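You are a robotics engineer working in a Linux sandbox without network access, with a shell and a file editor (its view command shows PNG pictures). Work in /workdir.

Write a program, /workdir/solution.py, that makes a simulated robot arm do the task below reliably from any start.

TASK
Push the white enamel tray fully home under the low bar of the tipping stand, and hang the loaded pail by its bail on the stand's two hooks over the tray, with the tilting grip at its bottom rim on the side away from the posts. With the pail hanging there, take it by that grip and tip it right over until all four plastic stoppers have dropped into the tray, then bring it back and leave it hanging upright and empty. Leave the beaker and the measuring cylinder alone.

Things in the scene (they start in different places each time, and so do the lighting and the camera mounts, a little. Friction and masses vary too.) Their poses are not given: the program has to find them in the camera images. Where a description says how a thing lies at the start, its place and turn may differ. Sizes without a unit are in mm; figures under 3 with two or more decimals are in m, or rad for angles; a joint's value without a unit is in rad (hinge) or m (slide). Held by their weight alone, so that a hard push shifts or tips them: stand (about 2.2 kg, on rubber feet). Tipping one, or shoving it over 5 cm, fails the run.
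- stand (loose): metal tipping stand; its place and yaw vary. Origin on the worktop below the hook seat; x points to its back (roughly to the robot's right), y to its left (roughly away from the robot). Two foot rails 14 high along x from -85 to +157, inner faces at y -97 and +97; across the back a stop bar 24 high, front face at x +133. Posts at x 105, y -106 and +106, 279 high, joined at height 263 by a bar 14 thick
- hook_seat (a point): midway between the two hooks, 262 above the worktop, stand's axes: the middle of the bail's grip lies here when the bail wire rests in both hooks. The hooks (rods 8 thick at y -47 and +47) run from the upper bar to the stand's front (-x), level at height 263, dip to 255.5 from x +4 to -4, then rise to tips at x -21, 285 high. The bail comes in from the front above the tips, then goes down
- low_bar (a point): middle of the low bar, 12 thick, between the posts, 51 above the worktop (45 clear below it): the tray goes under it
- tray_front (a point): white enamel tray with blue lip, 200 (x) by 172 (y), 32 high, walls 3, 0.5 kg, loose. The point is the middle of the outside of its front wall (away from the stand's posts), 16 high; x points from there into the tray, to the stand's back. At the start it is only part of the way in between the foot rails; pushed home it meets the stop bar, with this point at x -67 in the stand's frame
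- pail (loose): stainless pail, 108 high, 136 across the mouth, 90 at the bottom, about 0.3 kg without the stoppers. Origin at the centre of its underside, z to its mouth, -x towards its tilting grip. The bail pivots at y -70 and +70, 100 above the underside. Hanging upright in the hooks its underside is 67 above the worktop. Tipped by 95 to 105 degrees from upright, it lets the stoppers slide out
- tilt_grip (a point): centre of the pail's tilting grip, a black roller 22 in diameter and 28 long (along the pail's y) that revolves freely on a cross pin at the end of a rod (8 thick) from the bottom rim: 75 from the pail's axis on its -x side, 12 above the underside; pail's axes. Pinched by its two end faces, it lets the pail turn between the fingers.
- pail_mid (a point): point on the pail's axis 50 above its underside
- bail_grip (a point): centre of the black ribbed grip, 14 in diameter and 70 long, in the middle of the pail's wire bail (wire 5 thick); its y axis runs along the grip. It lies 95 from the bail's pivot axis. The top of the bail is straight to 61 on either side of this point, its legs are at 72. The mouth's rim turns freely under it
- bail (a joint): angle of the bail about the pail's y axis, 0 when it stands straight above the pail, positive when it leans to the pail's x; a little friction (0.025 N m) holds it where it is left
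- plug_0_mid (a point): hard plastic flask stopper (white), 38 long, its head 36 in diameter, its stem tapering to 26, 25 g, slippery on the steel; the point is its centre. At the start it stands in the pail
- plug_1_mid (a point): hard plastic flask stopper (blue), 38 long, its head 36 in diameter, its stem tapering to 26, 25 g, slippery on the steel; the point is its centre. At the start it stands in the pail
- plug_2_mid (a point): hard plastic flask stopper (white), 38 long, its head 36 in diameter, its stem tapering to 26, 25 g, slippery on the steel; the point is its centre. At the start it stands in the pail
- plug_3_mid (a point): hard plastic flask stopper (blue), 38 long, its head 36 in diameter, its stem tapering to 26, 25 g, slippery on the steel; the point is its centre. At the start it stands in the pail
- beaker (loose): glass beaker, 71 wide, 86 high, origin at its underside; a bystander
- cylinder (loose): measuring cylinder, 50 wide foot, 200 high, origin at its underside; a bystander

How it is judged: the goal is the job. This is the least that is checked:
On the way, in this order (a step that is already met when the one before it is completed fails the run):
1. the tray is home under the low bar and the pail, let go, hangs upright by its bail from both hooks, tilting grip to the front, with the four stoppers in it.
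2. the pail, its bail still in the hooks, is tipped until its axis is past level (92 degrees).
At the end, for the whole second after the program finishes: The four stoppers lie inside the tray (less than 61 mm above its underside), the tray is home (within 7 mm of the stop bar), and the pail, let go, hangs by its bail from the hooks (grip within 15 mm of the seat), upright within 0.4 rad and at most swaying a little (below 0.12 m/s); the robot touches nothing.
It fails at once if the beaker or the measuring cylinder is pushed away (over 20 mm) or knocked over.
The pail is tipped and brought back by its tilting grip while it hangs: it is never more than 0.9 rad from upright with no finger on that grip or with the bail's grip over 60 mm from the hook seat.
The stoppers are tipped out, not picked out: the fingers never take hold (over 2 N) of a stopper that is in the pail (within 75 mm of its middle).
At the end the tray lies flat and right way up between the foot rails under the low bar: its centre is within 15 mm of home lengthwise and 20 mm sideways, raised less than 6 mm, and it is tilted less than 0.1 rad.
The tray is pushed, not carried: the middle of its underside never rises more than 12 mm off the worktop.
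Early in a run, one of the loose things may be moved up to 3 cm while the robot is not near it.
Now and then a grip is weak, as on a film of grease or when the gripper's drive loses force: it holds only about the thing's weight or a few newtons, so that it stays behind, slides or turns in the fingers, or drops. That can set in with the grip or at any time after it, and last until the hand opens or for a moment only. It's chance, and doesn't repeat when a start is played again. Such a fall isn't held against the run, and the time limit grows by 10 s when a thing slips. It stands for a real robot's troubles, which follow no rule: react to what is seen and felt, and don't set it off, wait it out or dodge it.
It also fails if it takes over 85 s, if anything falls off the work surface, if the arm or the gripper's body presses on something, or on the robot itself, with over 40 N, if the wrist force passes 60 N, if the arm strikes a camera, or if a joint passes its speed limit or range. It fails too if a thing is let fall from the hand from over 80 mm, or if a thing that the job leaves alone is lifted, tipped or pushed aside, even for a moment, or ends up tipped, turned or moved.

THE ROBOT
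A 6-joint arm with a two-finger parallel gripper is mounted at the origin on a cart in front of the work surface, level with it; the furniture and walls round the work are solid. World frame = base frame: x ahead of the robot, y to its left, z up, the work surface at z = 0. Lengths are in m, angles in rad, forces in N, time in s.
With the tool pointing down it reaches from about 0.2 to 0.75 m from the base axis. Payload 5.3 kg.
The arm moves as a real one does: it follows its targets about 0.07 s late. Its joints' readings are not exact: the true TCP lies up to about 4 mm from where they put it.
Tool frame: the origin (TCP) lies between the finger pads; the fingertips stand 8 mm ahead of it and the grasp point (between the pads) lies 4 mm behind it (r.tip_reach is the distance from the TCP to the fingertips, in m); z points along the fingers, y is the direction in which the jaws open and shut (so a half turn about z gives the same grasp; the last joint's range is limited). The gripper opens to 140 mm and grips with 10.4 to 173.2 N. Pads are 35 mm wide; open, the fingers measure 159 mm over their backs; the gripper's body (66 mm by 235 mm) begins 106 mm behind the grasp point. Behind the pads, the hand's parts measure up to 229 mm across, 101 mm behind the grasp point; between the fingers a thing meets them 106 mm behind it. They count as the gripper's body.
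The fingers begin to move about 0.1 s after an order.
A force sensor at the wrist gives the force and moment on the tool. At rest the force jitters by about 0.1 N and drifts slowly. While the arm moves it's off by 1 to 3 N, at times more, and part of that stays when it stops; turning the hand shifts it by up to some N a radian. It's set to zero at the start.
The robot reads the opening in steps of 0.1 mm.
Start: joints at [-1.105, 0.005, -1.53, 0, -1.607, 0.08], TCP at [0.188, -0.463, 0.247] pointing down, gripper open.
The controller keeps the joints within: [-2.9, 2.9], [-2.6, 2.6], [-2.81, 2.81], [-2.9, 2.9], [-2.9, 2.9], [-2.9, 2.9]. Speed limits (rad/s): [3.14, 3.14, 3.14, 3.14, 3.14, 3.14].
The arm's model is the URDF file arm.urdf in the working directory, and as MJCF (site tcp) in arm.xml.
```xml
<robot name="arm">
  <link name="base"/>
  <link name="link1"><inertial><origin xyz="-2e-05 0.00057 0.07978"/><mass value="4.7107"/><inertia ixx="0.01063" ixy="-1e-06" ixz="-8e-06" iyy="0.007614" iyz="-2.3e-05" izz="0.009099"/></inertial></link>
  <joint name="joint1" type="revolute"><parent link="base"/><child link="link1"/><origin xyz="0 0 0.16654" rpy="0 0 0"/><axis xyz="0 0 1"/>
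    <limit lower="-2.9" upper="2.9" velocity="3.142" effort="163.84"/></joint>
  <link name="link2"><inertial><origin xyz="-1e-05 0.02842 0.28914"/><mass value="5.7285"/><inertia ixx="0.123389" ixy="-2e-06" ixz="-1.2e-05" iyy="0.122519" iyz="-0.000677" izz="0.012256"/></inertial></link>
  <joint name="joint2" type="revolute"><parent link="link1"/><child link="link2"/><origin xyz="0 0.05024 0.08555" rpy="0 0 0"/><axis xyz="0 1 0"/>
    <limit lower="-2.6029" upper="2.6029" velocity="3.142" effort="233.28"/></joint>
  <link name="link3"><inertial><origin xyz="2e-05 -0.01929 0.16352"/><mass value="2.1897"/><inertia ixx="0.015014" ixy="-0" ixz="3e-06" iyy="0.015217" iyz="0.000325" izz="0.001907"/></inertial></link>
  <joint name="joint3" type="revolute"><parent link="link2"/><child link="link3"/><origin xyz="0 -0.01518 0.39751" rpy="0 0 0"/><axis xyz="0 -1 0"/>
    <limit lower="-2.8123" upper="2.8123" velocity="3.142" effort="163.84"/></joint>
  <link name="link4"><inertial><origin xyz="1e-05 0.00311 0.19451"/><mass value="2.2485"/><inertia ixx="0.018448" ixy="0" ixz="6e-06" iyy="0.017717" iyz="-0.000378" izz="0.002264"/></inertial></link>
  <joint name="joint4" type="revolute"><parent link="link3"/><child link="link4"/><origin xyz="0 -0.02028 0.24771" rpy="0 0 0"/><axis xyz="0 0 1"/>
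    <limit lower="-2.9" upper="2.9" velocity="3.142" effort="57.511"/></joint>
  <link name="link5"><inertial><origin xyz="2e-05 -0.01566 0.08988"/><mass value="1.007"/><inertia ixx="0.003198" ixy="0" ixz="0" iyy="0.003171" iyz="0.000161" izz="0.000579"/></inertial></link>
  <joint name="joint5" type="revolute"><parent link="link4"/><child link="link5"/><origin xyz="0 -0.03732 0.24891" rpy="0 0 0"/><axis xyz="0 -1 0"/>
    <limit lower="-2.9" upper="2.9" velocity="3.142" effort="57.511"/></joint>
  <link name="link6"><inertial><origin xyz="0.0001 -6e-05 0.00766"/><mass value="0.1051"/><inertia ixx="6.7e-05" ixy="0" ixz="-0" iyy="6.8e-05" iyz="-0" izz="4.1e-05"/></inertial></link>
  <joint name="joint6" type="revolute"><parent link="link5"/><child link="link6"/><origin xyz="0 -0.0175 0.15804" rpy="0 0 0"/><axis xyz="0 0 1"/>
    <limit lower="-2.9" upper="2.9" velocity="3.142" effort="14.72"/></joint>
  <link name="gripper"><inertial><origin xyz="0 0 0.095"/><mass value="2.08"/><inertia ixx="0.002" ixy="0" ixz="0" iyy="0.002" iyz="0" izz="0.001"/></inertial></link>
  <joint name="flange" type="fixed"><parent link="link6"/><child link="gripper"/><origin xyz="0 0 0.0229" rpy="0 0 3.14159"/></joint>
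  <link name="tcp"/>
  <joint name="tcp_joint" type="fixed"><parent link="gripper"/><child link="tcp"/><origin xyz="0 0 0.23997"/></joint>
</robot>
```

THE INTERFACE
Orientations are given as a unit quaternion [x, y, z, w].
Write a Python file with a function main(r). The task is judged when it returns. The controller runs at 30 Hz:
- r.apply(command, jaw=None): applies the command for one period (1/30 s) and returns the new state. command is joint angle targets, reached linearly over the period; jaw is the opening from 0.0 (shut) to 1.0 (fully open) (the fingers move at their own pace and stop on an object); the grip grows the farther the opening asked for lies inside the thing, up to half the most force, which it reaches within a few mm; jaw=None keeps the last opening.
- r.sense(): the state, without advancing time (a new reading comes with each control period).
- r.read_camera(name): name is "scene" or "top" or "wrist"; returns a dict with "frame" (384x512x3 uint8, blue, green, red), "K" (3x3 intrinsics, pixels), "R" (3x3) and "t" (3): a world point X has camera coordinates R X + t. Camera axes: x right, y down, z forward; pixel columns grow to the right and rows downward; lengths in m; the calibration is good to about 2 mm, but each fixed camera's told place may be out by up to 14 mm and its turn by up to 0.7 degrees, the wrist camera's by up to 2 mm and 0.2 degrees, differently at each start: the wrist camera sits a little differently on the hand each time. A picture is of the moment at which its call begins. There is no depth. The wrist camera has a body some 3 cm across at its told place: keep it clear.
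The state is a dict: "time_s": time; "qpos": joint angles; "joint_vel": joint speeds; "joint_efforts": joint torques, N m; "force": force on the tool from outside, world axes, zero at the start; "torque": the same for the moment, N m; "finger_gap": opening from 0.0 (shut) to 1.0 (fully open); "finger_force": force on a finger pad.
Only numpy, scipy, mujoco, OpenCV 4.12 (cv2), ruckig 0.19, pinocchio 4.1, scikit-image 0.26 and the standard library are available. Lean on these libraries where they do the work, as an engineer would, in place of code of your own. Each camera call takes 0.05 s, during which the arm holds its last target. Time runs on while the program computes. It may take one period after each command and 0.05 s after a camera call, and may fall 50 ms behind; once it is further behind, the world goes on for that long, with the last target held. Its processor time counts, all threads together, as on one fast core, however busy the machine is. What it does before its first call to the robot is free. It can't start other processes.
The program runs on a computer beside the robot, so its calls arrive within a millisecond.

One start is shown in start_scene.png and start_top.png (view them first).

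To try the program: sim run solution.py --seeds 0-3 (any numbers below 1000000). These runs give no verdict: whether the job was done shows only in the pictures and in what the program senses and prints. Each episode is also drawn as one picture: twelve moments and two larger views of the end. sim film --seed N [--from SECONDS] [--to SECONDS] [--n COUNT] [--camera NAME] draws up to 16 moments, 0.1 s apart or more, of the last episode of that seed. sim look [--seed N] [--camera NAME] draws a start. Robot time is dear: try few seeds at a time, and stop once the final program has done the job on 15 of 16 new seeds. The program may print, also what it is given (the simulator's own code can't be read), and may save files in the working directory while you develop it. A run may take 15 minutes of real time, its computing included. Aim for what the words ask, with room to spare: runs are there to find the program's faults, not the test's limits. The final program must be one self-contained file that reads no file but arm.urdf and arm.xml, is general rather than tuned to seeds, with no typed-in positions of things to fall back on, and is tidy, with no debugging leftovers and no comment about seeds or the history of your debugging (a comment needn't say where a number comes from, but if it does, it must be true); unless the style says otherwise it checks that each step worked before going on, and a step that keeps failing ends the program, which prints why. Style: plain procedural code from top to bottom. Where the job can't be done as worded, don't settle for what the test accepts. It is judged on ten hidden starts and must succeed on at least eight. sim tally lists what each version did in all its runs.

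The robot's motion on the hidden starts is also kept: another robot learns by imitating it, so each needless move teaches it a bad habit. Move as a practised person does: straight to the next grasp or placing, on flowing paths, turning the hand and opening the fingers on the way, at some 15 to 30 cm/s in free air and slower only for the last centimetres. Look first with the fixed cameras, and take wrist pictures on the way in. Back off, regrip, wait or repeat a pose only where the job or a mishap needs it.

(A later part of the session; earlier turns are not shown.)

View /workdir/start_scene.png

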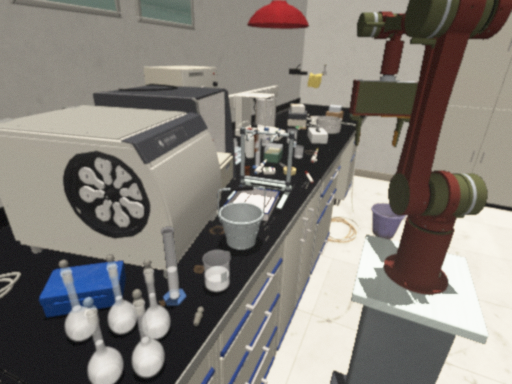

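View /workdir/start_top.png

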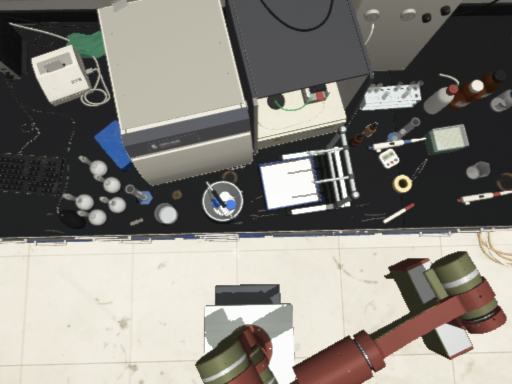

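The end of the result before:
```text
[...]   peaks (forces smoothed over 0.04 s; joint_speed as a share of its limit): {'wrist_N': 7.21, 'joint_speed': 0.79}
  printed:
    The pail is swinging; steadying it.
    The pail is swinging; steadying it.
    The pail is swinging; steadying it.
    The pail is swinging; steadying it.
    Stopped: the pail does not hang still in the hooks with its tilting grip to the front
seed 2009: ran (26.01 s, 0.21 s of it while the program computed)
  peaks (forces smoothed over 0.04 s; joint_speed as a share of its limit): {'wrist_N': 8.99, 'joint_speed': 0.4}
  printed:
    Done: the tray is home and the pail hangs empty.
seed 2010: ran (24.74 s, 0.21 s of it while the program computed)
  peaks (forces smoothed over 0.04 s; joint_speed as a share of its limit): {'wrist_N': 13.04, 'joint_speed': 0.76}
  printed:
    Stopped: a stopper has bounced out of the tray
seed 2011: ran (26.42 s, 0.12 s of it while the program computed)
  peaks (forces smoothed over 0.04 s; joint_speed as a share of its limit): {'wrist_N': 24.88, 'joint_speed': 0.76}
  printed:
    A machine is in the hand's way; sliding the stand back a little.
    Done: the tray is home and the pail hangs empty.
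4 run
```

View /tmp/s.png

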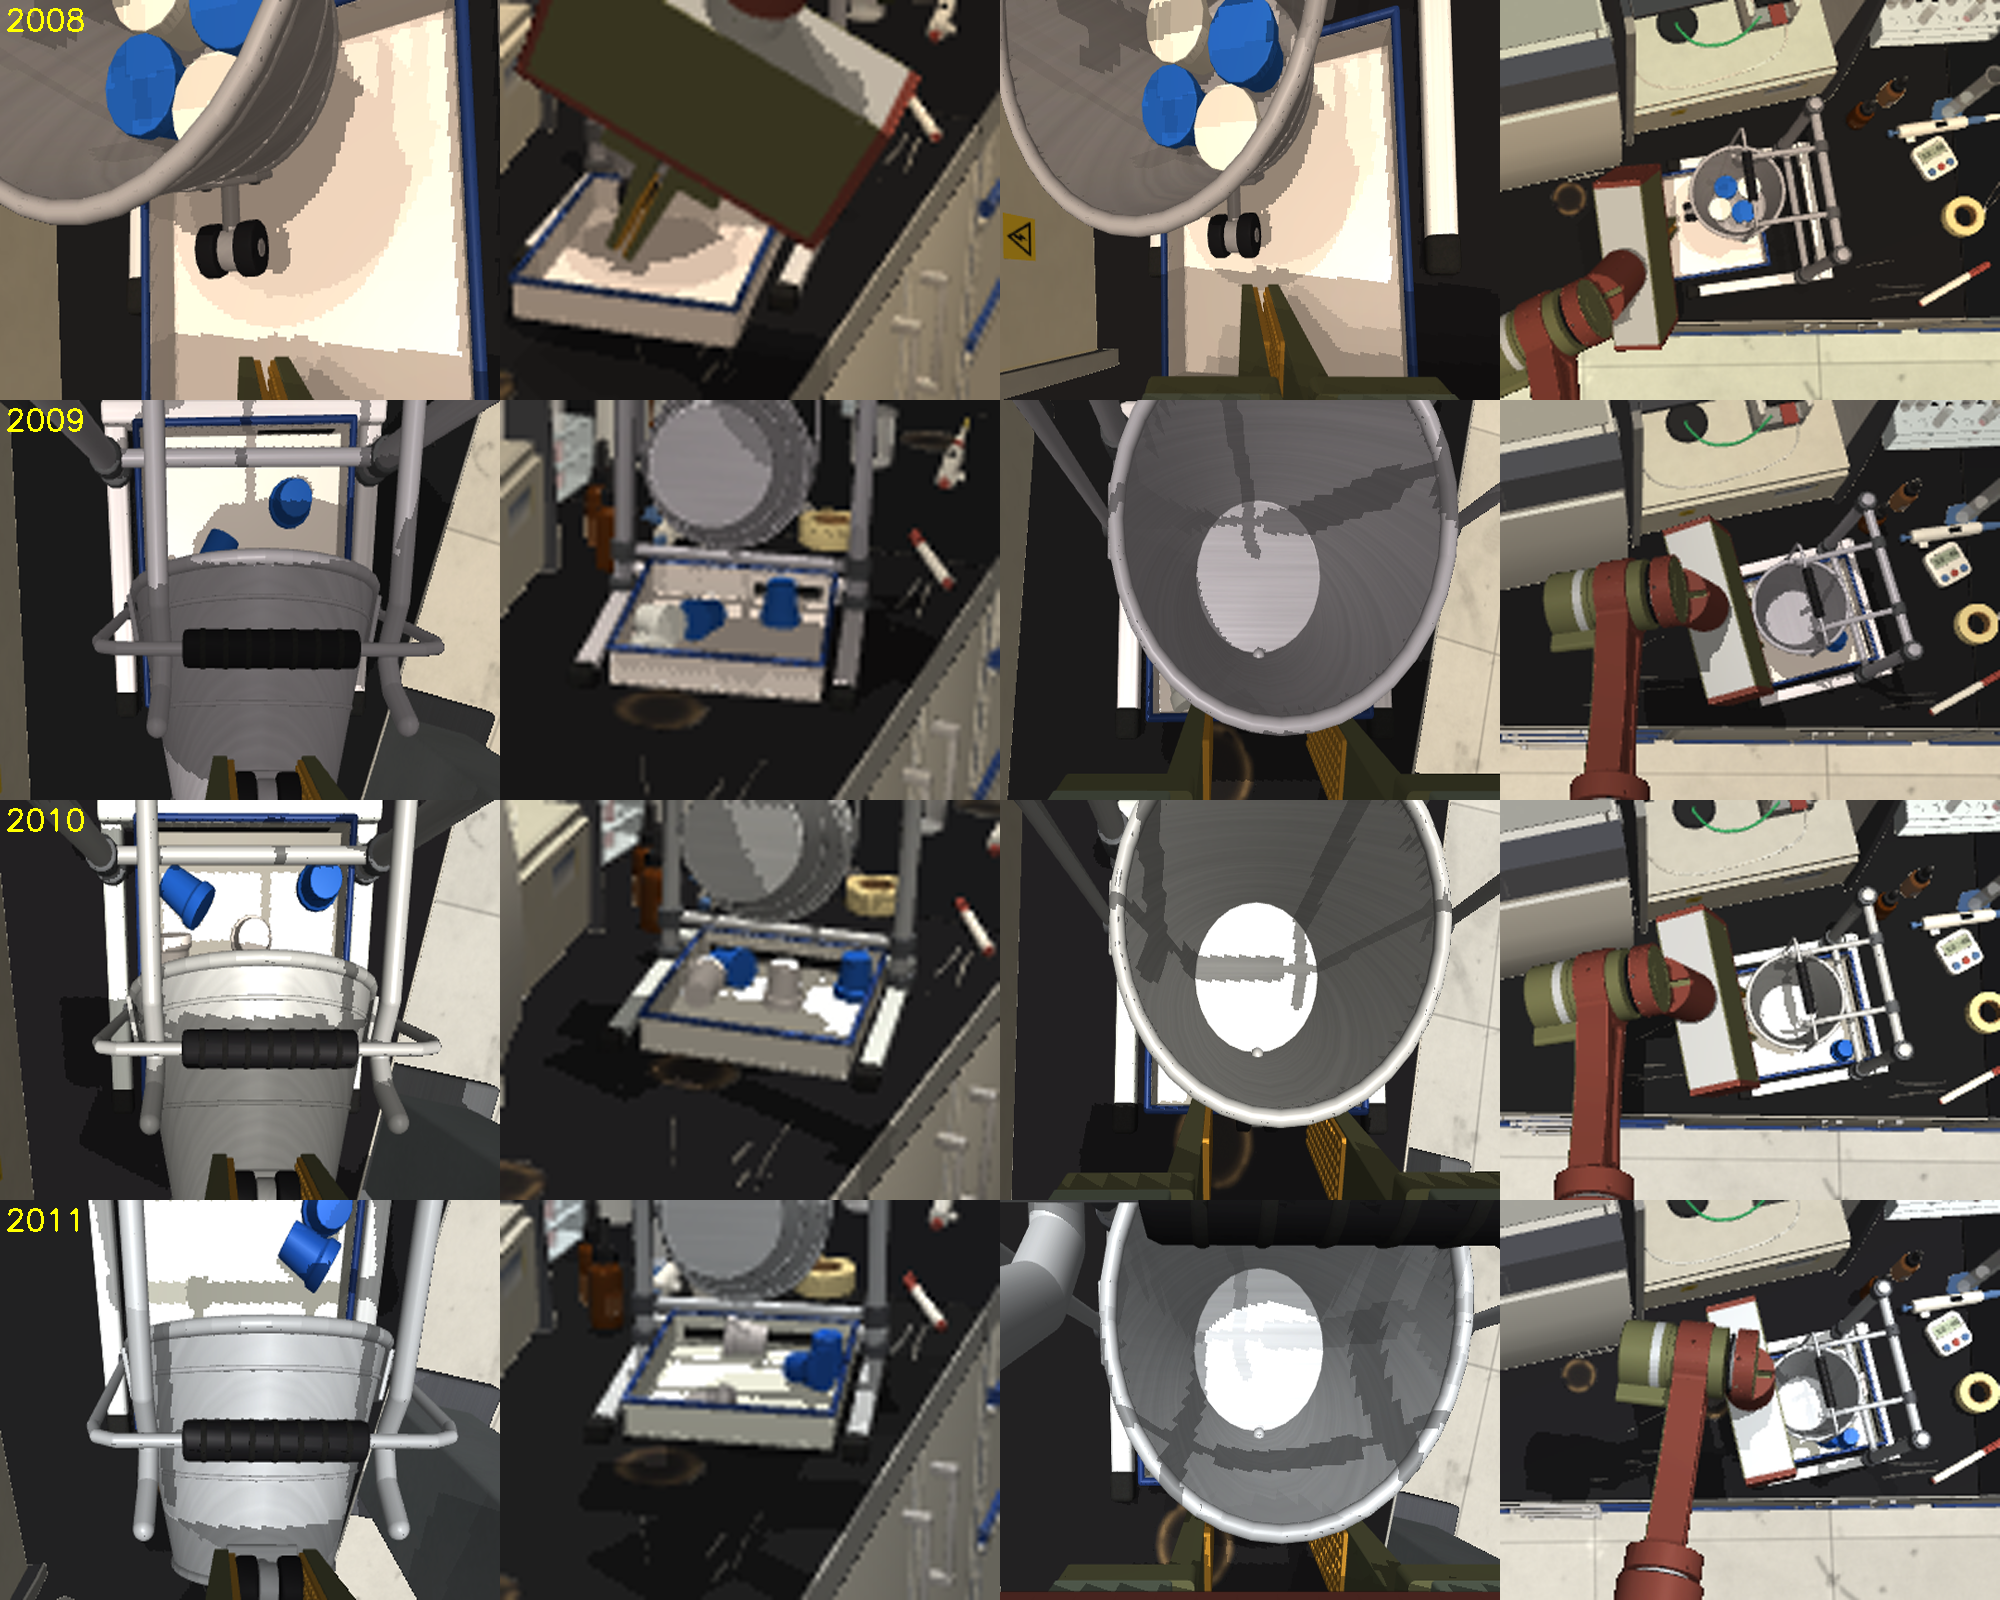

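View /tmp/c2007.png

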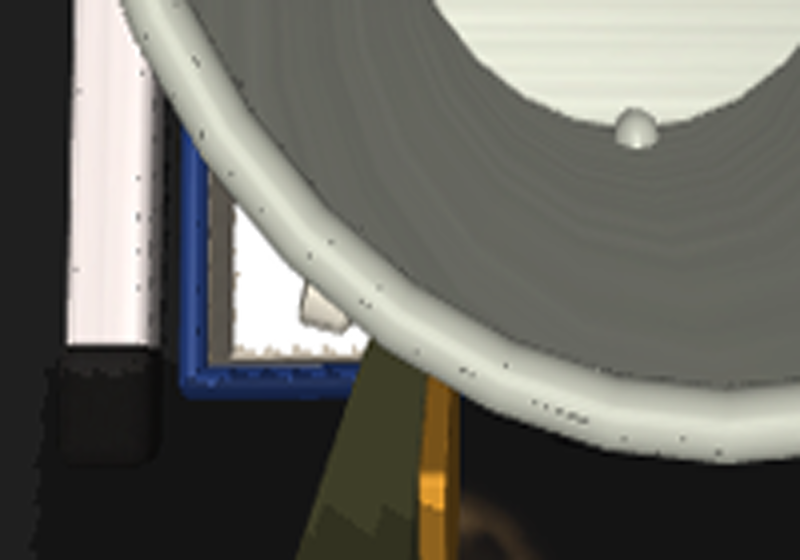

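```bash
cd /workdir && cat solution.py
```

```bash
cd /workdir && sim film --seed 2008 --from 3 --to 12 --n 16 --camera scene; sim film --seed 2008 --from 3 --to 12 --n 16 --camera top; ls -t *.png | head; cat dev/rec.py dev/sheet.py
```

```text
"""Hang a pail on the tipping stand, push the tray home under it, and tip the stoppers into the tray.

Things are found by fitting models made of short rods to the pictures: roughly with the top camera,
then exactly with the wrist camera on the way in. The hand follows a sum of overlapping strokes,
so that its path flows from one into the next.

Poses are arrays in m and rad:
  stand, tray   x, y, z, yaw
  pail          x, y, z of the middle of the bail's pivot axis, yaw, lean of the bail, tilt of the pail
  hand          x, y, z of the grasp point, yaw, roll, pitch (all 0: fingers down, camera on the +x side)
"""
import collections
import itertools
from types import SimpleNamespace

import cv2
import mujoco
import numpy as np
import ruckig
from scipy.ndimage import median_filter
from scipy.optimize import least_squares
from scipy.spatial.transform import Rotation

cv2.setNumThreads(1)

# The robot
PERIOD = 1 / 30
JAW_SPAN = 0.140
FINGERS_DOWN = np.diag([1.0, -1.0, -1.0])
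GRASP_POINT = np.array([0.0, 0.0, -0.004])
FINGER_HALF_WIDTH, FINGER_THICKNESS = 0.0175, 0.018
HAND_ROW = 278              # the gripper's body fills the wrist picture from this row down
JOINT_RANGE = np.array([2.88, 2.58, 2.79, 2.88, 2.88, 2.88])
JOINT_SPEED = 2.5
FORCE_LIMIT = 52.0
DOWN = np.array([0.0, 0.0, -1.0])

# The things
BAIL_LENGTH, BAIL_GRIP = 0.095, 0.014
PIVOT_Z, RIM_Z, RIM_RADIUS, BASE_RADIUS = 0.100, 0.108, 0.068, 0.045
ROLLER, ROLLER_LENGTH = np.array([-0.075, 0.0, 0.012 - PIVOT_Z]), 0.028
SEAT_Z = 0.262
TRAY_LENGTH, TRAY_WIDTH, TRAY_HEIGHT, TRAY_HOME = 0.200, 0.172, 0.032, -0.067

# The way of doing it
FAST, BRISK, STEADY, SLOW, CREEP = 0.30, 0.18, 0.11, 0.06, 0.013      # m/s
TURN_SPEED = 1.4            # rad/s
BAIL_DEPTH = 0.005          # the bail lies this far behind the grasp point
BEFORE_HOOKS_X, OVER_HOOKS_Z = -0.075, 0.315
FRONT_PITCH = -0.33         # in front of the pail the hand leans back from it ...
FRONT_ROLL = 0.5            # ... and towards the robot, to keep its wide body off the machines
PUSH_ROLL = 0.38
WATCH_AT = (-0.16, 0.24)    # x and z, in the stand's axes, from which the wrist camera sees pail, roller and tray
PUSH_OPENING, ROLLER_OPENING = 0.018, 0.058
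PUSH_Z = 0.027
PUSH_REACH = 0.017          # from the grasp point to the edge of the fingertips that pushes the tray
ROLLER_X, ROLLER_Z = -0.098, 0.075      # the grasp point, in the stand's axes, as the fingers' edges reach the roller
AMPLE_ROOM, CRAMPED_ROOM = 0.205, 0.17  # between these the hand changes over to a steeper posture at the roller
LEAST_ROOM, STAND_SLIDE = 0.138, 0.022  # with less room no posture fits, and the stand is slid back by this much
POUR_START, POUR_END = np.radians(90), np.radians(109)
TRIES = 4


class Failure(Exception):
    """A step that cannot be made to work."""


# ---------------------------------------------------------------- geometry

def wrapped(angle):
    return (angle + np.pi) % (2 * np.pi) - np.pi


def bearing(point):
    return np.arctan2(point[1], point[0])


def to_world(pose, x, y=0.0, z=0.0):
    """A point given along the level axes of a pose."""
    return pose[:3] + Rotation.from_euler("z", pose[3]).apply([x, y, z])


def to_local(pose, point):
    return Rotation.from_euler("z", -pose[3]).apply(point[:3] - pose[:3])


def moved_with(pose, old, new):
    """The pose that keeps its place beside a thing that was at `old` and is at `new`."""
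    return np.r_[to_world(new, *to_local(old, pose)), pose[3] + new[3] - old[3]]


def bail_grip(pail, extra=0.0):
    length = BAIL_LENGTH + extra
    return to_world(pail, length * np.sin(pail[4]), 0, length * np.cos(pail[4]))


def roller_centre(pail, tilt):
    return to_world(pail, *Rotation.from_euler("y", tilt).apply(ROLLER))


def tool_axes(hand):
    return Rotation.from_euler("ZXY", hand[3:]).as_matrix() @ FINGERS_DOWN


def backed_off(hand, distance):
    return np.r_[hand[:3] - distance * tool_axes(hand)[:, 2], hand[3:]]


# ---------------------------------------------------------------- rod models

LIGHT, DARK, EITHER = 1, -1, 0


def rod(corners, radius, shade, piece):
    """A polyline (mm) cut into short pieces: rows of start, end, radius (m) and shade against the background."""
    rows = []
    for a, b in itertools.pairwise(np.array(corners, float)):
        cuts = np.linspace(a, b, max(1, round(np.linalg.norm(b - a) / piece)) + 1)
        rows += [[*p / 1000, *q / 1000, radius / 1000, shade] for p, q in itertools.pairwise(cuts)]
    return np.array(rows)


def mirrored(*parts):
    rods = np.vstack(parts)
    return np.vstack([rods, rods * [1, -1, 1, 1, -1, 1, 1, 1]])


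STAND_RODS = mirrored(
    rod([(-64, 106, 14), (92, 106, 14)], 9, LIGHT, 10),         # foot rail
    rod([(139, 0, 24), (139, 84, 24)], 7.5, LIGHT, 10),         # stop bar
    rod([(105, 106, 80), (105, 106, 240)], 8, EITHER, 20),      # post
    rod([(105, 0, 51), (105, 90, 51)], 6, LIGHT, 12),           # low bar
    rod([(105, 0, 263), (105, 36, 263)], 7, EITHER, 7),         # upper bar, either side of a hook's clamp
    rod([(105, 58, 263), (105, 90, 263)], 7, EITHER, 7),
    rod([(92, 47, 263), (20, 47, 263)], 4, EITHER, 8))          # hook
TRAY_RODS = mirrored(rod([(-0.5, 0, 32), (-0.5, 86.5, 32), (200.5, 86.5, 32), (200.5, 0, 32)], 2.2, LIGHT, 14))
RIM_RODS = rod([(68 * np.cos(a), 68 * np.sin(a), 8) for a in np.linspace(0, 2 * np.pi, 41)], 2.2, LIGHT, 20)
BAIL_RODS = mirrored(
    rod([(0, 0, 95), (0, 33, 95)], 7, DARK, 5),                 # grip
    rod([(0, 37, 95), (0, 61, 95)], 2.5, EITHER, 5),            # top wire
    rod([(0, 72, 80), (0, 72, 20)], 2.5, EITHER, 12))           # leg
STEM_RODS = rod([(-53, 0, -92), (-77, 0, -88)], 4, EITHER, 3)   # the tilting grip's rod
HEAD_RODS = rod([(38, 0, -55), (50, 0, -55)], 20, LIGHT, 2)     # a stopper's head against the pail's wall
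ROLLER_RODS = mirrored(rod([(-75, 6, -88), (-75, 13, -88)], 11, DARK, 1.5))


def placed(rods, origins, yaws, pitches=0.0):
    """The rods in the world for a batch of poses: shape (poses, rods, 8)."""
    turn = Rotation.from_euler("ZY", np.column_stack(np.broadcast_arrays(yaws, pitches))).inv().as_matrix()
    out = np.empty((len(turn), len(rods), 8), np.float32)
    out[..., 0:3] = rods[:, 0:3] @ turn + origins[:, None]
    out[..., 3:6] = rods[:, 3:6] @ turn + origins[:, None]
    out[..., 6:] = rods[:, 6:]
    return out


def stand_model(poses):
    return placed(STAND_RODS, poses[:, :3], poses[:, 3])


def tray_model(poses):
    return placed(TRAY_RODS, poses[:, :3], poses[:, 3])


def rim_model(poses):
    return placed(RIM_RODS, poses[:, :3], poses[:, 3], poses[:, 5])


def bail_model(poses):
    return placed(BAIL_RODS, poses[:, :3], poses[:, 3], poses[:, 4])


def stem_model(poses):
    return placed(STEM_RODS, poses[:, :3], poses[:, 3], poses[:, 5])


def pail_model(poses):
    return np.concatenate([rim_model(poses), bail_model(poses)], axis=1)


# ---------------------------------------------------------------- seeing

def look(arm, name):
    """A picture as log brightness and log blueness; NaN where the hand is in the way."""
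    tcp, axes = forward(arm, arm.state["qpos"])
    camera = arm.robot.read_camera(name)
    frame = cv2.GaussianBlur(camera["frame"].astype(np.float32), (0, 0), 0.6)
    blue, green, red = cv2.split(cv2.log(frame + 40))
    view = SimpleNamespace(K=camera["K"], R=camera["R"], t=camera["t"], eye=-camera["R"].T @ camera["t"],
                           grey=(blue + green + red) / 3, blue=blue - red)
    if name == "wrist":
        hidden = np.zeros(blue.shape, np.uint8)
        hidden[HAND_ROW:] = 1
        inner = gap(arm) / 2 - 0.002
        for side in (-1, 1):
            corners = np.array(list(itertools.product(
                (-FINGER_HALF_WIDTH, FINGER_HALF_WIDTH + 0.002), (side * inner, side * (inner + FINGER_THICKNESS)),
                (-0.1, arm.robot.tip_reach))))
            pixels, _ = project(view, tcp + corners @ axes.T)
            cv2.fillConvexPoly(hidden, cv2.convexHull(pixels.astype(np.int32)), 1)
        view.grey[hidden > 0] = view.blue[hidden > 0] = np.nan
    return view


def project(view, points):
    p = points @ (view.K @ view.R).T.astype(np.float32) + (view.K @ view.t).astype(np.float32)
    depth = np.maximum(p[..., 2:], 0.01)
    return p[..., :2] / depth, depth


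def sample(image, pixels):
    flat = pixels.reshape(-1, pixels.shape[-2], 2).astype(np.float32)
    values = cv2.remap(image, flat, None, cv2.INTER_LINEAR, borderMode=cv2.BORDER_CONSTANT, borderValue=np.nan)
    return values.reshape(pixels.shape[:-1])


def outline(view, rods):
    """Centre, unit normal and half width of each rod in the picture, in pixels."""
    (a, depth), (b, _) = project(view, rods[..., 0:3]), project(view, rods[..., 3:6])
    normal = (b - a)[..., ::-1] * np.float32([1, -1])
    normal /= np.hypot(normal[..., :1], normal[..., 1:]) + 1e-6
    return (a + b) / 2, normal, rods[..., 6:7] * np.float32(view.K[0, 0]) / depth


def stands_out(left, right, shade):
    light, dark = np.minimum(left, right), np.minimum(-left, -right)
    return np.where(shade > 0, light, np.where(shade < 0, dark, np.maximum(light, dark)))


def contrast(view, image, rods, full=0.15):
    """How clearly (0 to 1) each rod shows against both its sides; NaN where it is out of sight."""
    centre, normal, half = outline(view, rods)
    side = normal * (half + 2)
    middle = sample(image, centre)
    step = stands_out(middle - sample(image, centre + side), middle - sample(image, centre - side), rods[..., 7])
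    return np.clip(step / full, 0, 1)


def scan(view, image, rods, height, yaws):
    """Search the whole of the arm's reach for a level outline at a known height. Returns x, y and yaw."""
    cell, pad = 0.003, 80
    xs, ys = np.arange(0.1, 0.9, cell), np.arange(-0.75, 0.75, cell)
    grid = np.stack(np.broadcast_arrays(xs[None, :], ys[:, None], height), -1)
    plan = np.nan_to_num(sample(image, project(view, grid)[0]))
    ridges = np.clip(cv2.morphologyEx(plan, cv2.MORPH_TOPHAT, np.ones((5, 5))), 0, 0.2)
    ridges = np.pad(cv2.GaussianBlur(ridges, (0, 0), 1.0) - cv2.GaussianBlur(ridges, (0, 0), 4.0), pad)
    found = []
    for yaw, turned in zip(yaws, placed(rods, np.zeros((len(yaws), 3)), yaws)):
        cells = np.round((turned[:, 0:2] + turned[:, 3:5]) / 2 / cell).astype(int) + pad
        score = sum(ridges[j:j + len(ys), i:i + len(xs)] for i, j in cells)
        j, i = np.unravel_index(score.argmax(), score.shape)
        found.append((score[j, i], xs[i], ys[j], yaw))
    return max(found)[1:]


def search(view, image, model, pose, grid):
    """The best pose on a grid round the given one; grid maps a coordinate to its reach and spacing."""
    axes = [np.arange(-reach, reach + 1e-9, spacing) for reach, spacing in grid.values()]
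    offsets = np.stack(np.meshgrid(*axes), -1).reshape(-1, len(axes))
    poses = np.tile(pose, (len(offsets), 1))
    poses[:, list(grid)] += offsets
    return poses[np.argmax(np.nansum(contrast(view, image, model(poses)), axis=1))]


def refine(view, image, model, guess, spread):
    """Slide a model on to its edges in the picture; spread says how far each coordinate may be out.

    Returns the pose and the share of the model that shows there.
    """
    free = np.flatnonzero(spread)
    scale = np.array(spread)[free]
    nudge = 1e-3
    nudges = np.vstack([np.zeros(len(guess)), nudge * np.eye(len(guess))[free]])
    pose = guess.copy()
    for reach in (5, 3, 2, 2):
        rods = model(pose + nudges)
        centres, normals, halves = outline(view, rods)
        centre, normal, half = centres[0], normals[0], np.maximum(halves[0], 1.0)
        shifts = np.arange(-reach, reach + 0.1, 0.25)
        out_left, in_left, in_right, out_right = (
            sample(image, centre[:, None] + normal[:, None] * (shifts + offset)[..., None])
            for offset in (-half - 0.8, -half + 0.8, half - 0.8, half + 0.8))
        left, right = in_left - out_left, in_right - out_right
        edges = np.nan_to_num(np.sqrt(np.abs(left * right)) * (stands_out(left, right, rods[0, :, 7:]) > 0.02))
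        seen = edges.max(axis=1) > 0.05
        slope = ((centres[1:] - centre) * normal).sum(axis=2).T[seen] / nudge * scale
        jacobian = np.vstack([slope, np.eye(len(free))])
        wanted = np.r_[shifts[edges.argmax(axis=1)][seen], (guess - pose)[free] / scale]
        pose[free] += scale * least_squares(
            lambda x: jacobian @ x - wanted, np.zeros(len(free)), jac=lambda x: jacobian.copy(),
            loss="cauchy", f_scale=reach / 3, xtol=1e-2, ftol=1e-3).x
    shown = contrast(view, image, model(pose[None]))[0]
    return pose, np.nansum(shown) / max(np.isfinite(shown).sum(), len(shown) / 2)


def around(reach, spacing=0.004):
    return {0: (reach, spacing), 1: (reach, spacing)}


def find_stand_and_tray(top):
    """The tray by its blue lip, then the stand, into whose rails it points."""
    x, y, yaw = scan(top, top.blue, TRAY_RODS, TRAY_HEIGHT, np.radians(np.arange(-180, 0, 5)))
    tray, tray_shown = refine(top, top.blue, tray_model, np.array([x, y, 0, yaw]), [0.01, 0.01, 0, 0.05])
    stand = search(top, top.grey, stand_model, np.r_[to_world(tray, 0.14), tray[3]],
                   {0: (0.05, 0.005), 1: (0.07, 0.005), 3: (0.12, 0.04)})
    stand, stand_shown = refine(top, top.grey, stand_model, stand, [0.01, 0.01, 0, 0.05])
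    return stand, tray, min(stand_shown, tray_shown)


def find_pail(top):
    """The standing pail by its rim round the blue stoppers, then its bail. Its yaw may be half a turn out."""
    blue_spots = cv2.morphologyEx((top.blue > 0.4).astype(np.uint8), cv2.MORPH_OPEN, np.ones((4, 4)))
    nearby = cv2.distanceTransform(1 - blue_spots, cv2.DIST_L2, 3) < 30
    x, y, _ = scan(top, np.where(nearby, top.grey, np.nan), RIM_RODS, RIM_Z, [0.0])
    pail, _ = refine(top, top.grey, rim_model, np.array([x, y, PIVOT_Z, 0, 0, 0]), [0.01, 0.01, 0, 0, 0, 0])
    pail = search(top, top.grey, bail_model, pail, {3: (np.pi / 2, 0.06), 4: (0.7, 0.035)})
    return refine(top, top.grey, pail_model, pail, [0.005, 0.005, 0, 0.1, 0.1, 0])


def room_in_front(top, stand):
    """How far in front of the hooks the worktop is clear of machines, where the far end of the hand will be."""
    ahead = np.arange(0.11, 0.26, 0.0025)
    patch = np.array([[to_world(stand, -x, y, 0.05) for x in ahead] for y in np.linspace(0.07, 0.13, 8)])
    grey = sample(top.grey, project(top, patch)[0])
    blocked = median_filter(grey[-1], 13) > np.percentile(grey, 15) + 0.22
    return ahead[blocked].min(initial=ahead[-1])


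def fit_tray(view, tray, reach):
    """The tray between the rails, within `reach` of a rough pose along its length."""
    def laid(poses):
        """These poses are given in the rough one's axes."""
        return np.c_[tray[:3] + Rotation.from_euler("z", tray[3]).apply(poses[:, :3]), tray[3] + poses[:, 3]]

    def model(poses):
        return tray_model(laid(poses))

    pose = search(view, view.blue, model, np.zeros(4), {0: (reach, 0.002), 1: (0.01, 0.002), 3: (0.03, 0.015)})
< truncated lines 339-555 >
... thing of this width. True if it is between the fingers."""
    arm.opening = width - 0.008
    gaps = []
    while len(gaps) < 7 or abs(gaps[-1] - gaps[-3]) > 0.0003:
        step(arm)
        gaps.append(gap(arm))
    return abs(gap(arm) - width) < 0.004


def lost(arm, width):
    return gap(arm) < width - 0.005


def let_go(arm, width):
    arm.opening = width + 0.03
    for _ in range(30):
        step(arm)
        if gap(arm) > width + 0.006:
            return
    raise Failure("the fingers do not open")


# ---------------------------------------------------------------- the job

def survey(arm):
    """The top camera's picture and the rough poses of the stand, the tray and the pail in it."""
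    for _ in range(TRIES):
        top = look(arm, "top")
        stand, tray, stand_shown = find_stand_and_tray(top)
        pail, pail_shown = find_pail(top)
        if min(stand_shown, pail_shown) > 0.45:
            return top, stand, tray, pail
    raise Failure("the top camera does not show the stand, the tray and the pail")


def approach_pail(arm, pail, vote):
    """Reach towards the pail and take a slanting look, which shows the side its tilting grip is on."""
    back = (arm.hand - pail)[:2] / np.linalg.norm((arm.hand - pail)[:2])
    forwards, sideways, _ = 0.3 * Rotation.from_euler("z", -arm.hand[3]).apply([*back, 0])
    arm.opening = 0.06
    head_for(arm, np.r_[pail[:2] + 0.14 * back, 0.28, arm.hand[3], -sideways, forwards + 0.1], FAST)
    run(arm, lead=0.3)
    for _ in range(TRIES):
        view = look(arm, "wrist")
        seen = search(view, view.grey, pail_model, pail, around(0.06))
        seen, shown = refine(view, view.grey, pail_model, seen, [0.01, 0.01, 0.002, 0, 0, 0])
        if shown > 0.33:
            return seen if vote + 2 * stem_vote(view, seen) > 0 else half_turned(seen)
        run(arm)
    raise Failure("the wrist camera does not show the pail")


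def choose_turns(arm, pail, stand):
    """The hand's yaw at the pail, and its yaw from the pail's: the least turning that the last joint allows."""
    options = []
    for side in (np.pi / 2, -np.pi / 2):
        yaw = bearing(pail) + wrapped(pail[3] + side - bearing(pail))
        poses = bail_grasp(pail, yaw, side)[0], over_hooks(stand, side, BEFORE_HOOKS_X, 0, OVER_HOOKS_Z)
        strain = max(2.78, *(last_joint(arm, hand) for hand in poses))
        options.append((strain, np.abs(np.diff([arm.goal[3], yaw, stand[3] + side, stand[3]])).sum(), yaw, side))
    return min(options)[2:]


def bail_grasp(pail, yaw, side):
    """Hand pose and jaw opening for the bail.

    The hand leans a little towards the robot, away from the machines; the closing jaws swing the bail into line.
    """
    outwards = np.cos(pail[3] - bearing(pail))
    lean = np.clip(-0.2 * outwards, pail[4] - 0.45, pail[4] + 0.45)
    centre = bail_grip(np.r_[pail[:4], lean], -BAIL_DEPTH)
    opening = BAIL_GRIP + 2 * (BAIL_LENGTH * abs(np.sin(lean - pail[4])) + 0.018)
    return np.r_[centre, yaw + wrapped(pail[3] + side - yaw), lean * np.sign(side), 0], min(opening, JAW_SPAN)


def take_bail(arm, pail, yaw, side):
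    """Come down on the bail, correcting by a last look, and pinch it. True if it is held."""
    hand, arm.opening = bail_grasp(pail, yaw, side)
    head_for(arm, backed_off(hand, 0.075), FAST)
    run(arm, lead=0.25)
    pail, shown = fit_pail(look(arm, "wrist"), pail)
    if shown < 0.4:
        run(arm)
        return False
    hand, arm.opening = bail_grasp(pail, yaw, side)
    head_for(arm, hand, BRISK)
    run(arm)
    return pinch(arm, BAIL_GRIP)


def over_hooks(stand, side, x, y, z):
    """Hand pose that holds the bail's grip at a point in the stand's axes."""
    return np.r_[to_world(stand, x, y, z - BAIL_DEPTH), stand[3] + side, 0, 0]


def carry(arm, stand, side, y):
    """Bring the pail over the hooks, finding them on the way.

    Returns the stand's pose and the picture that shows it, or None after a slip.
    """
    def slipped():
        return lost(arm, BAIL_GRIP)

    head_for(arm, arm.goal + [0, 0, 0.1, 0, 0, 0], BRISK)
    if run(arm, lead=0.55, until=slipped):
        return None
    head_for(arm, over_hooks(stand, side, BEFORE_HOOKS_X, 0, OVER_HOOKS_Z), 0.25, ramp=0.45)
    if run(arm, lead=0.3, until=slipped):
        return None
    for _ in range(TRIES):
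        view = look(arm, "wrist")
        seen = search(view, view.grey, stand_model, stand, around(0.048))
        seen, shown = refine(view, view.grey, stand_model, seen, [0.01, 0.01, 0.003, 0.05])
        if shown > 0.45:
            head_for(arm, over_hooks(seen, side, 0, y, OVER_HOOKS_Z), 0.14)
            fell_short = run(arm, lead=0.25, until=slipped) and to_local(seen, arm.hand)[0] < -0.01
            return None if fell_short else (seen, view)
        run(arm)
    raise Failure("the wrist camera does not show the hooks")


def lower_into_hooks(arm, stand, side, y):
    """Go down until the hooks take the weight, or the bail has slipped into them, and let go."""
    def slipped():
        return lost(arm, BAIL_GRIP)

    if not feel_for(arm, over_hooks(stand, side, 0, y, SEAT_Z + 0.006), SLOW, DOWN, 7.0, 0.15, slipped):
        feel_for(arm, over_hooks(stand, side, 0, y, SEAT_Z - 0.009), CREEP, DOWN, 3.5, 0, slipped)
    let_go(arm, BAIL_GRIP)


def find_pail_again(arm, side):
    """Open the hand, rise and look for the pail that it left behind."""
    guess = np.r_[arm.hand[:2], PIVOT_Z, arm.hand[3] - side, 0, 0]
    halt(arm)
    arm.opening = 0.09
    head_for(arm, np.r_[guess[:2], max(arm.hand[2], 0.29), guess[3] + side, 0, 0], BRISK)
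    run(arm)
    for _ in range(TRIES):
        pause(arm, 0.3)
        pail, shown = fit_dropped_pail(look(arm, "wrist"), guess)
        if shown > 0.35:
            return pail
    raise Failure("the pail slipped and is no longer standing under the hand")


def hang_pail(arm, stand, pail, cramped):
    """Hang the pail in the hooks, a little towards the robot if it is cramped.

    Returns the stand's exact pose and the picture that shows it.
    """
    y = -0.005 * cramped
    for _ in range(TRIES):
        yaw, side = choose_turns(arm, pail, stand)
        arrived = take_bail(arm, pail, yaw, side) and carry(arm, stand, side, y)
        if arrived:
            stand, view = arrived
            lower_into_hooks(arm, stand, side, y)
            return stand, view
        print("The bail is not in the hand; taking it again.")
        pail = find_pail_again(arm, side)
    raise Failure("the pail could not be carried to the hooks")


def in_front(stand, x, z, roll, y=0.0, yaw=0.0):
    """Hand pose in front of the hanging pail, with the jaws along its roller."""
    return np.r_[to_world(stand, x, y, z), stand[3] + yaw, roll, FRONT_PITCH]


def settle_pail(arm, stand):
    """Stand back and look at the hanging pail; if it swings, stop it with the fingertips. Returns its pose."""
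    for _ in range(TRIES):
        head_for(arm, in_front(stand, *WATCH_AT, FRONT_ROLL), FAST)
        run(arm)
        rollers = []
        for _ in range(3):
            pause(arm, 0.15)
            pail, shown = fit_hanging_pail(look(arm, "wrist"), stand)
            rollers.append(roller_centre(pail, pail[5]) if shown > 0.35 else np.full(3, np.nan))
        if np.ptp(rollers, axis=0).max() < 0.008:
            return pail
        print("The pail is swinging; steadying it.")
        arm.opening = 0.004
        head_for(arm, in_front(stand, ROLLER_X - 0.05, ROLLER_Z, FRONT_ROLL), FAST)
        run(arm, lead=0.3)
        head_for(arm, in_front(stand, ROLLER_X + 0.01, ROLLER_Z, PUSH_ROLL), SLOW)
        run(arm)
        pause(arm, 0.8)
        head_for(arm, in_front(stand, ROLLER_X - 0.01, ROLLER_Z, PUSH_ROLL), CREEP)
        run(arm, lead=0.3)
    raise Failure("the pail does not hang still in the hooks with its tilting grip to the front")


def come_round(arm, stand, tray):
    """Leave the bail for the front of the stand. Returns the poses of the hanging pail and of the tray."""
    head_for(arm, arm.goal + [0, 0, 0.05, 0, 0, 0], BRISK)
    run(arm, lead=0.35)
    head_for(arm, in_front(stand, *WATCH_AT, FRONT_ROLL), FAST)
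    run(arm, lead=0.9)
    arm.opening = PUSH_OPENING
    run(arm, lead=0.3)
    view = look(arm, "wrist")
    tray = fit_tray(view, tray, reach=0.008)
    pail, shown = fit_hanging_pail(view, stand)
    if shown < 0.4 or abs(pail[4]) > 0.12:
        pail = settle_pail(arm, stand)
    return pail, tray


def push_tray(arm, stand, tray, slide):
    """Push the tray until the stop bar is felt where it should be, then on by `slide`, taking the stand with it.

    Two fingertips steer it, keeping its back on the middle line so that its corners pass the posts.
    """
    x, y, _ = to_local(stand, tray)
    aside = np.clip(y + TRAY_LENGTH * (tray[3] - stand[3]), -0.006, 0.006)
    home = TRAY_HOME - PUSH_REACH
    inwards, leftwards = to_world(stand, 1) - stand[:3], to_world(stand, 0, 1) - stand[:3]

    def pushing(short):
        return in_front(stand, home - short, PUSH_Z, PUSH_ROLL, aside)

    arm.opening = PUSH_OPENING
    head_for(arm, in_front(stand, x - PUSH_REACH - 0.016, PUSH_Z, FRONT_ROLL, y + aside, -y / TRAY_LENGTH), FAST)
    run(arm, lead=0.15)
    for attempt in range(TRIES):
        caught = feel_for(arm, pushing(0.006), STEADY, inwards, 13.0, lead=0.1)
        stopped = caught or feel_for(arm, pushing(-0.012), CREEP, inwards, 3.5)
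        short = home - to_local(stand, arm.hand)[0]
        # This near home the corners are past the posts, so a stop that a second push confirms is the stop bar.
        if stopped and short < (0.015 if attempt else 0.005):
            if slide:
                print("A machine is in the hand's way; sliding the stand back a little.")
                head_for(arm, pushing(-slide), SLOW / 2)
                run(arm)
            # Clear of the wall before rising, or the fingers would drag the tray up with them.
            head_for(arm, pushing(0.012 - slide), STEADY, ramp=0.15)
            run(arm, lead=0.1)
            return
        print("The tray has not met the stop bar; pushing again on the side that drags.")
        aside = -np.copysign(0.03, arm.state["force"] @ leftwards)
        head_for(arm, arm.goal - np.r_[0.012 * inwards, 0, 0, 0], STEADY, ramp=0.15)
        run(arm, lead=0.1)
        head_for(arm, pushing(short + 0.012), STEADY)
        run(arm, lead=0.1)
    raise Failure("the tray does not go home")


def roller_grasp(pail, tilt, cramped):
    """Hand pose at the roller for a tilt of the pail.

    The hand leans back from the pail's rim and comes upright as the rim swings away. Where it is cramped it stands
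    steeper, and passes the rim by holding the roller nearer the front edge of the pads.
    """
    pitch = -0.35 + 0.18 * cramped + (0.35 + 0.05 * cramped) * np.tanh(1.2 * (tilt - pail[5]))
    shift = Rotation.from_euler("ZY", [pail[3], pitch]).apply([-0.007 * cramped, 0, 0.003 * cramped])
    return np.r_[roller_centre(pail, tilt) + shift, pail[3], 0, pitch]


def take_roller(arm, stand, pail, cramped):
    """Straddle the roller from the front, giving up the lean towards the robot last, and pinch it. True if held."""
    hand = roller_grasp(pail, pail[5], cramped)
    head_for(arm, in_front(stand, ROLLER_X, ROLLER_Z - 0.005, PUSH_ROLL), BRISK)
    pause(arm, 0.15)
    arm.opening = ROLLER_OPENING
    run(arm, lead=0.3)
    head_for(arm, hand + [0, 0, 0, 0, 0.15, 0], STEADY)
    run(arm, lead=0.4)
    add_stroke(arm, lambda s: s * np.array([0, 0, 0, 0, -0.15, 0]), 0.2 + 0.5 * cramped)
    run(arm)
    return pinch(arm, ROLLER_LENGTH)


def swing(arm, pail, cramped, start, end, speed, ramp, lead=0.0):
    """Lead the roller round the bail's pivots from one tilt of the pail to another. False after a slip."""
    add_stroke(arm, lambda s: roller_grasp(pail, start + s * (end - start), cramped), abs(end - start) / speed, ramp)
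    return not run(arm, lead, until=lambda: lost(arm, ROLLER_LENGTH))


def pour(arm, pail, cramped, angle):
    """Tip the pail, slowly at the end so that the stoppers leave it gently. False after a slip."""
    if not (swing(arm, pail, cramped, pail[5], POUR_START, speed=1.2, ramp=0.4, lead=0.4)
            and swing(arm, pail, cramped, POUR_START, angle, speed=0.16, ramp=0.3)):
        return False
    pause(arm, 0.3)
    return not lost(arm, ROLLER_LENGTH)


def empty_pail(arm, stand, pail, cramped):
    """Tip the pail by its roller until it is seen to be empty, and leave it hanging still."""
    held = empty = spilt = False
    angle = POUR_END
    for _ in range(TRIES):
        held = held or take_roller(arm, stand, pail, cramped)
        before = look(arm, "top")
        poured = held and pour(arm, pail, cramped, angle)
        held = poured and swing(arm, pail, cramped, angle, pail[5], speed=1.4, ramp=0.45)
        if held:
            spilt = spilt or stoppers_astray(before, look(arm, "top"), stand)
            view = look(arm, "wrist")
            rim = search(view, view.grey, rim_model, pail, around(0.028))
            held = abs(to_local(pail, rim)[0]) < 0.011
        if not held:
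            print("The roller has slipped in the fingers or out of them; standing back.")
            halt(arm)
            let_go(arm, ROLLER_LENGTH)
            pail = settle_pail(arm, stand)
            view = look(arm, "wrist")
        empty = poured and not stoppers_inside(view, pail)
        if empty:
            break
        if poured:
            print("A stopper is still in the pail; tipping it farther.")
            angle = POUR_END + 0.15
    if held:
        let_go(arm, ROLLER_LENGTH)
        head_for(arm, arm.goal - np.r_[0.03 * DOWN, 0, 0, 0], STEADY)
        run(arm)
    if not empty:
        raise Failure("the pail could not be emptied")
    if spilt:
        raise Failure("a stopper has bounced out of the tray")


def main(r):
    arm = connect(r)
    try:
        top, rough_stand, rough_tray, rough_pail = survey(arm)
        room = room_in_front(top, rough_stand)
        cramped = np.interp(room, [CRAMPED_ROOM, AMPLE_ROOM], [1, 0])
        slide = STAND_SLIDE if room < LEAST_ROOM else 0.0
        pail = approach_pail(arm, rough_pail, stem_vote(top, rough_pail))
        top_camera_error = np.r_[(pail - rough_pail)[:2], 0, 0]
        stand, view = hang_pail(arm, rough_stand + top_camera_error, pail, cramped)
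        tray = fit_tray(view, moved_with(rough_tray, rough_stand, stand), reach=0.036)
        pail, tray_from_front = come_round(arm, stand, tray)
        # The joints' errors change as the hand turns; the tray, seen both times, shows by how much.
        push_tray(arm, moved_with(stand, tray, tray_from_front), tray_from_front, slide)
        stand[:3], pail[:3] = to_world(stand, slide), to_world(pail, slide)
        empty_pail(arm, stand, pail, cramped)
        print("Done: the tray is home and the pail hangs empty.")
    except Failure as failure:
        print("Stopped:", failure)
```

```text
picture: /workdir/pics/part_53_2008.png
picture: /workdir/pics/part_54_2008.png
start_scene.png
start_top.png
import sys,pickle,time,os,traceback
sys.path.insert(0,'/workdir')
import numpy as np
import solution
class Proxy:
    def __init__(s,r): s.r=r;s.tip_reach=r.tip_reach;s.log=[];s.pics=[];s.st=None
    def sense(s): s.st=s.r.sense();return s.st
    def apply(s,q,jaw=None):
        s.st=s.r.apply(q,jaw=jaw);f=sys._getframe(1);names=[]
        while f and f.f_code.co_name!='main': names.append(f.f_code.co_name);f=f.f_back
        s.log.append(dict(s.st,q=np.array(q),jaw=jaw,where='/'.join(names[::-1])));return s.st
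    def read_camera(s,n):
        c=s.r.read_camera(n);s.pics.append(dict(c,name=n,s=s.st,where=sys._getframe(2).f_code.co_name));return c
def main(r):
    np.set_printoptions(precision=4,suppress=True,linewidth=200)
    p=Proxy(r);tag='%d'%(time.time_ns()//1000%10**11)
    try: solution.main(p)
    except Exception: print(traceback.format_exc())
    print('rec',tag,'t',round(p.st['time_s'],1))
    def main():
        def end(n): p.read_camera(n)
        end('top');end('scene')
        for k in range(5):
            end('wrist')
            for j in range(3): p.apply(p.log[-1]['q'],p.log[-1]['jaw'])
    main()
    pickle.dump(dict(log=p.log,pics=p.pics),open('/workdir/data/run_%s.pkl'%tag,'wb'))
# usage: sheet.py seed:end ... ; wrist view at the top of the tip and on the way back, wrist and top view at the end
import sys,subprocess,glob,re,cv2,numpy as np
rows=[]
for a in sys.argv[1:]:
    n,T=a.split(':');T=float(T)
    out=subprocess.run(f'sim film --seed {n} --from {T-4.6:.1f} --to {T-4.0:.1f} --n 2 --camera wrist',shell=True,capture_output=True,text=True).stdout
    p=cv2.imread(re.search(r'/\S+png',out)[0]);f=cv2.imread(sorted(glob.glob(f'/workdir/pics/film_*_{n}.png'),key=lambda s:int(s.split('_')[1]))[-1])
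    o2=subprocess.run(f'sim film --seed {n} --from {T-4.6:.1f} --to {T-4.5:.1f} --n 1 --camera scene',shell=True,capture_output=True,text=True).stdout
    q=cv2.imread(re.search(r'/\S+png',o2)[0]);H=q.shape[0];W=H*4//3
    h=p.shape[0];w=h*4//3;R=lambda im:cv2.resize(im,(500,400),interpolation=cv2.INTER_CUBIC)
    row=np.hstack([R(p[:int(h*.62),int(w*.22):int(w*.88)]),R(q[int(H*.42):int(H*.62),int(W*.44):int(W*.63)]),R(f[675:1025,60:600]),R(f[675+110:675+310,600+240:600+490])])
    cv2.putText(row,n,(5,30),0,1,(0,255,255),2);rows.append(row)
cv2.imwrite('/tmp/s.png',np.vstack(rows))
```

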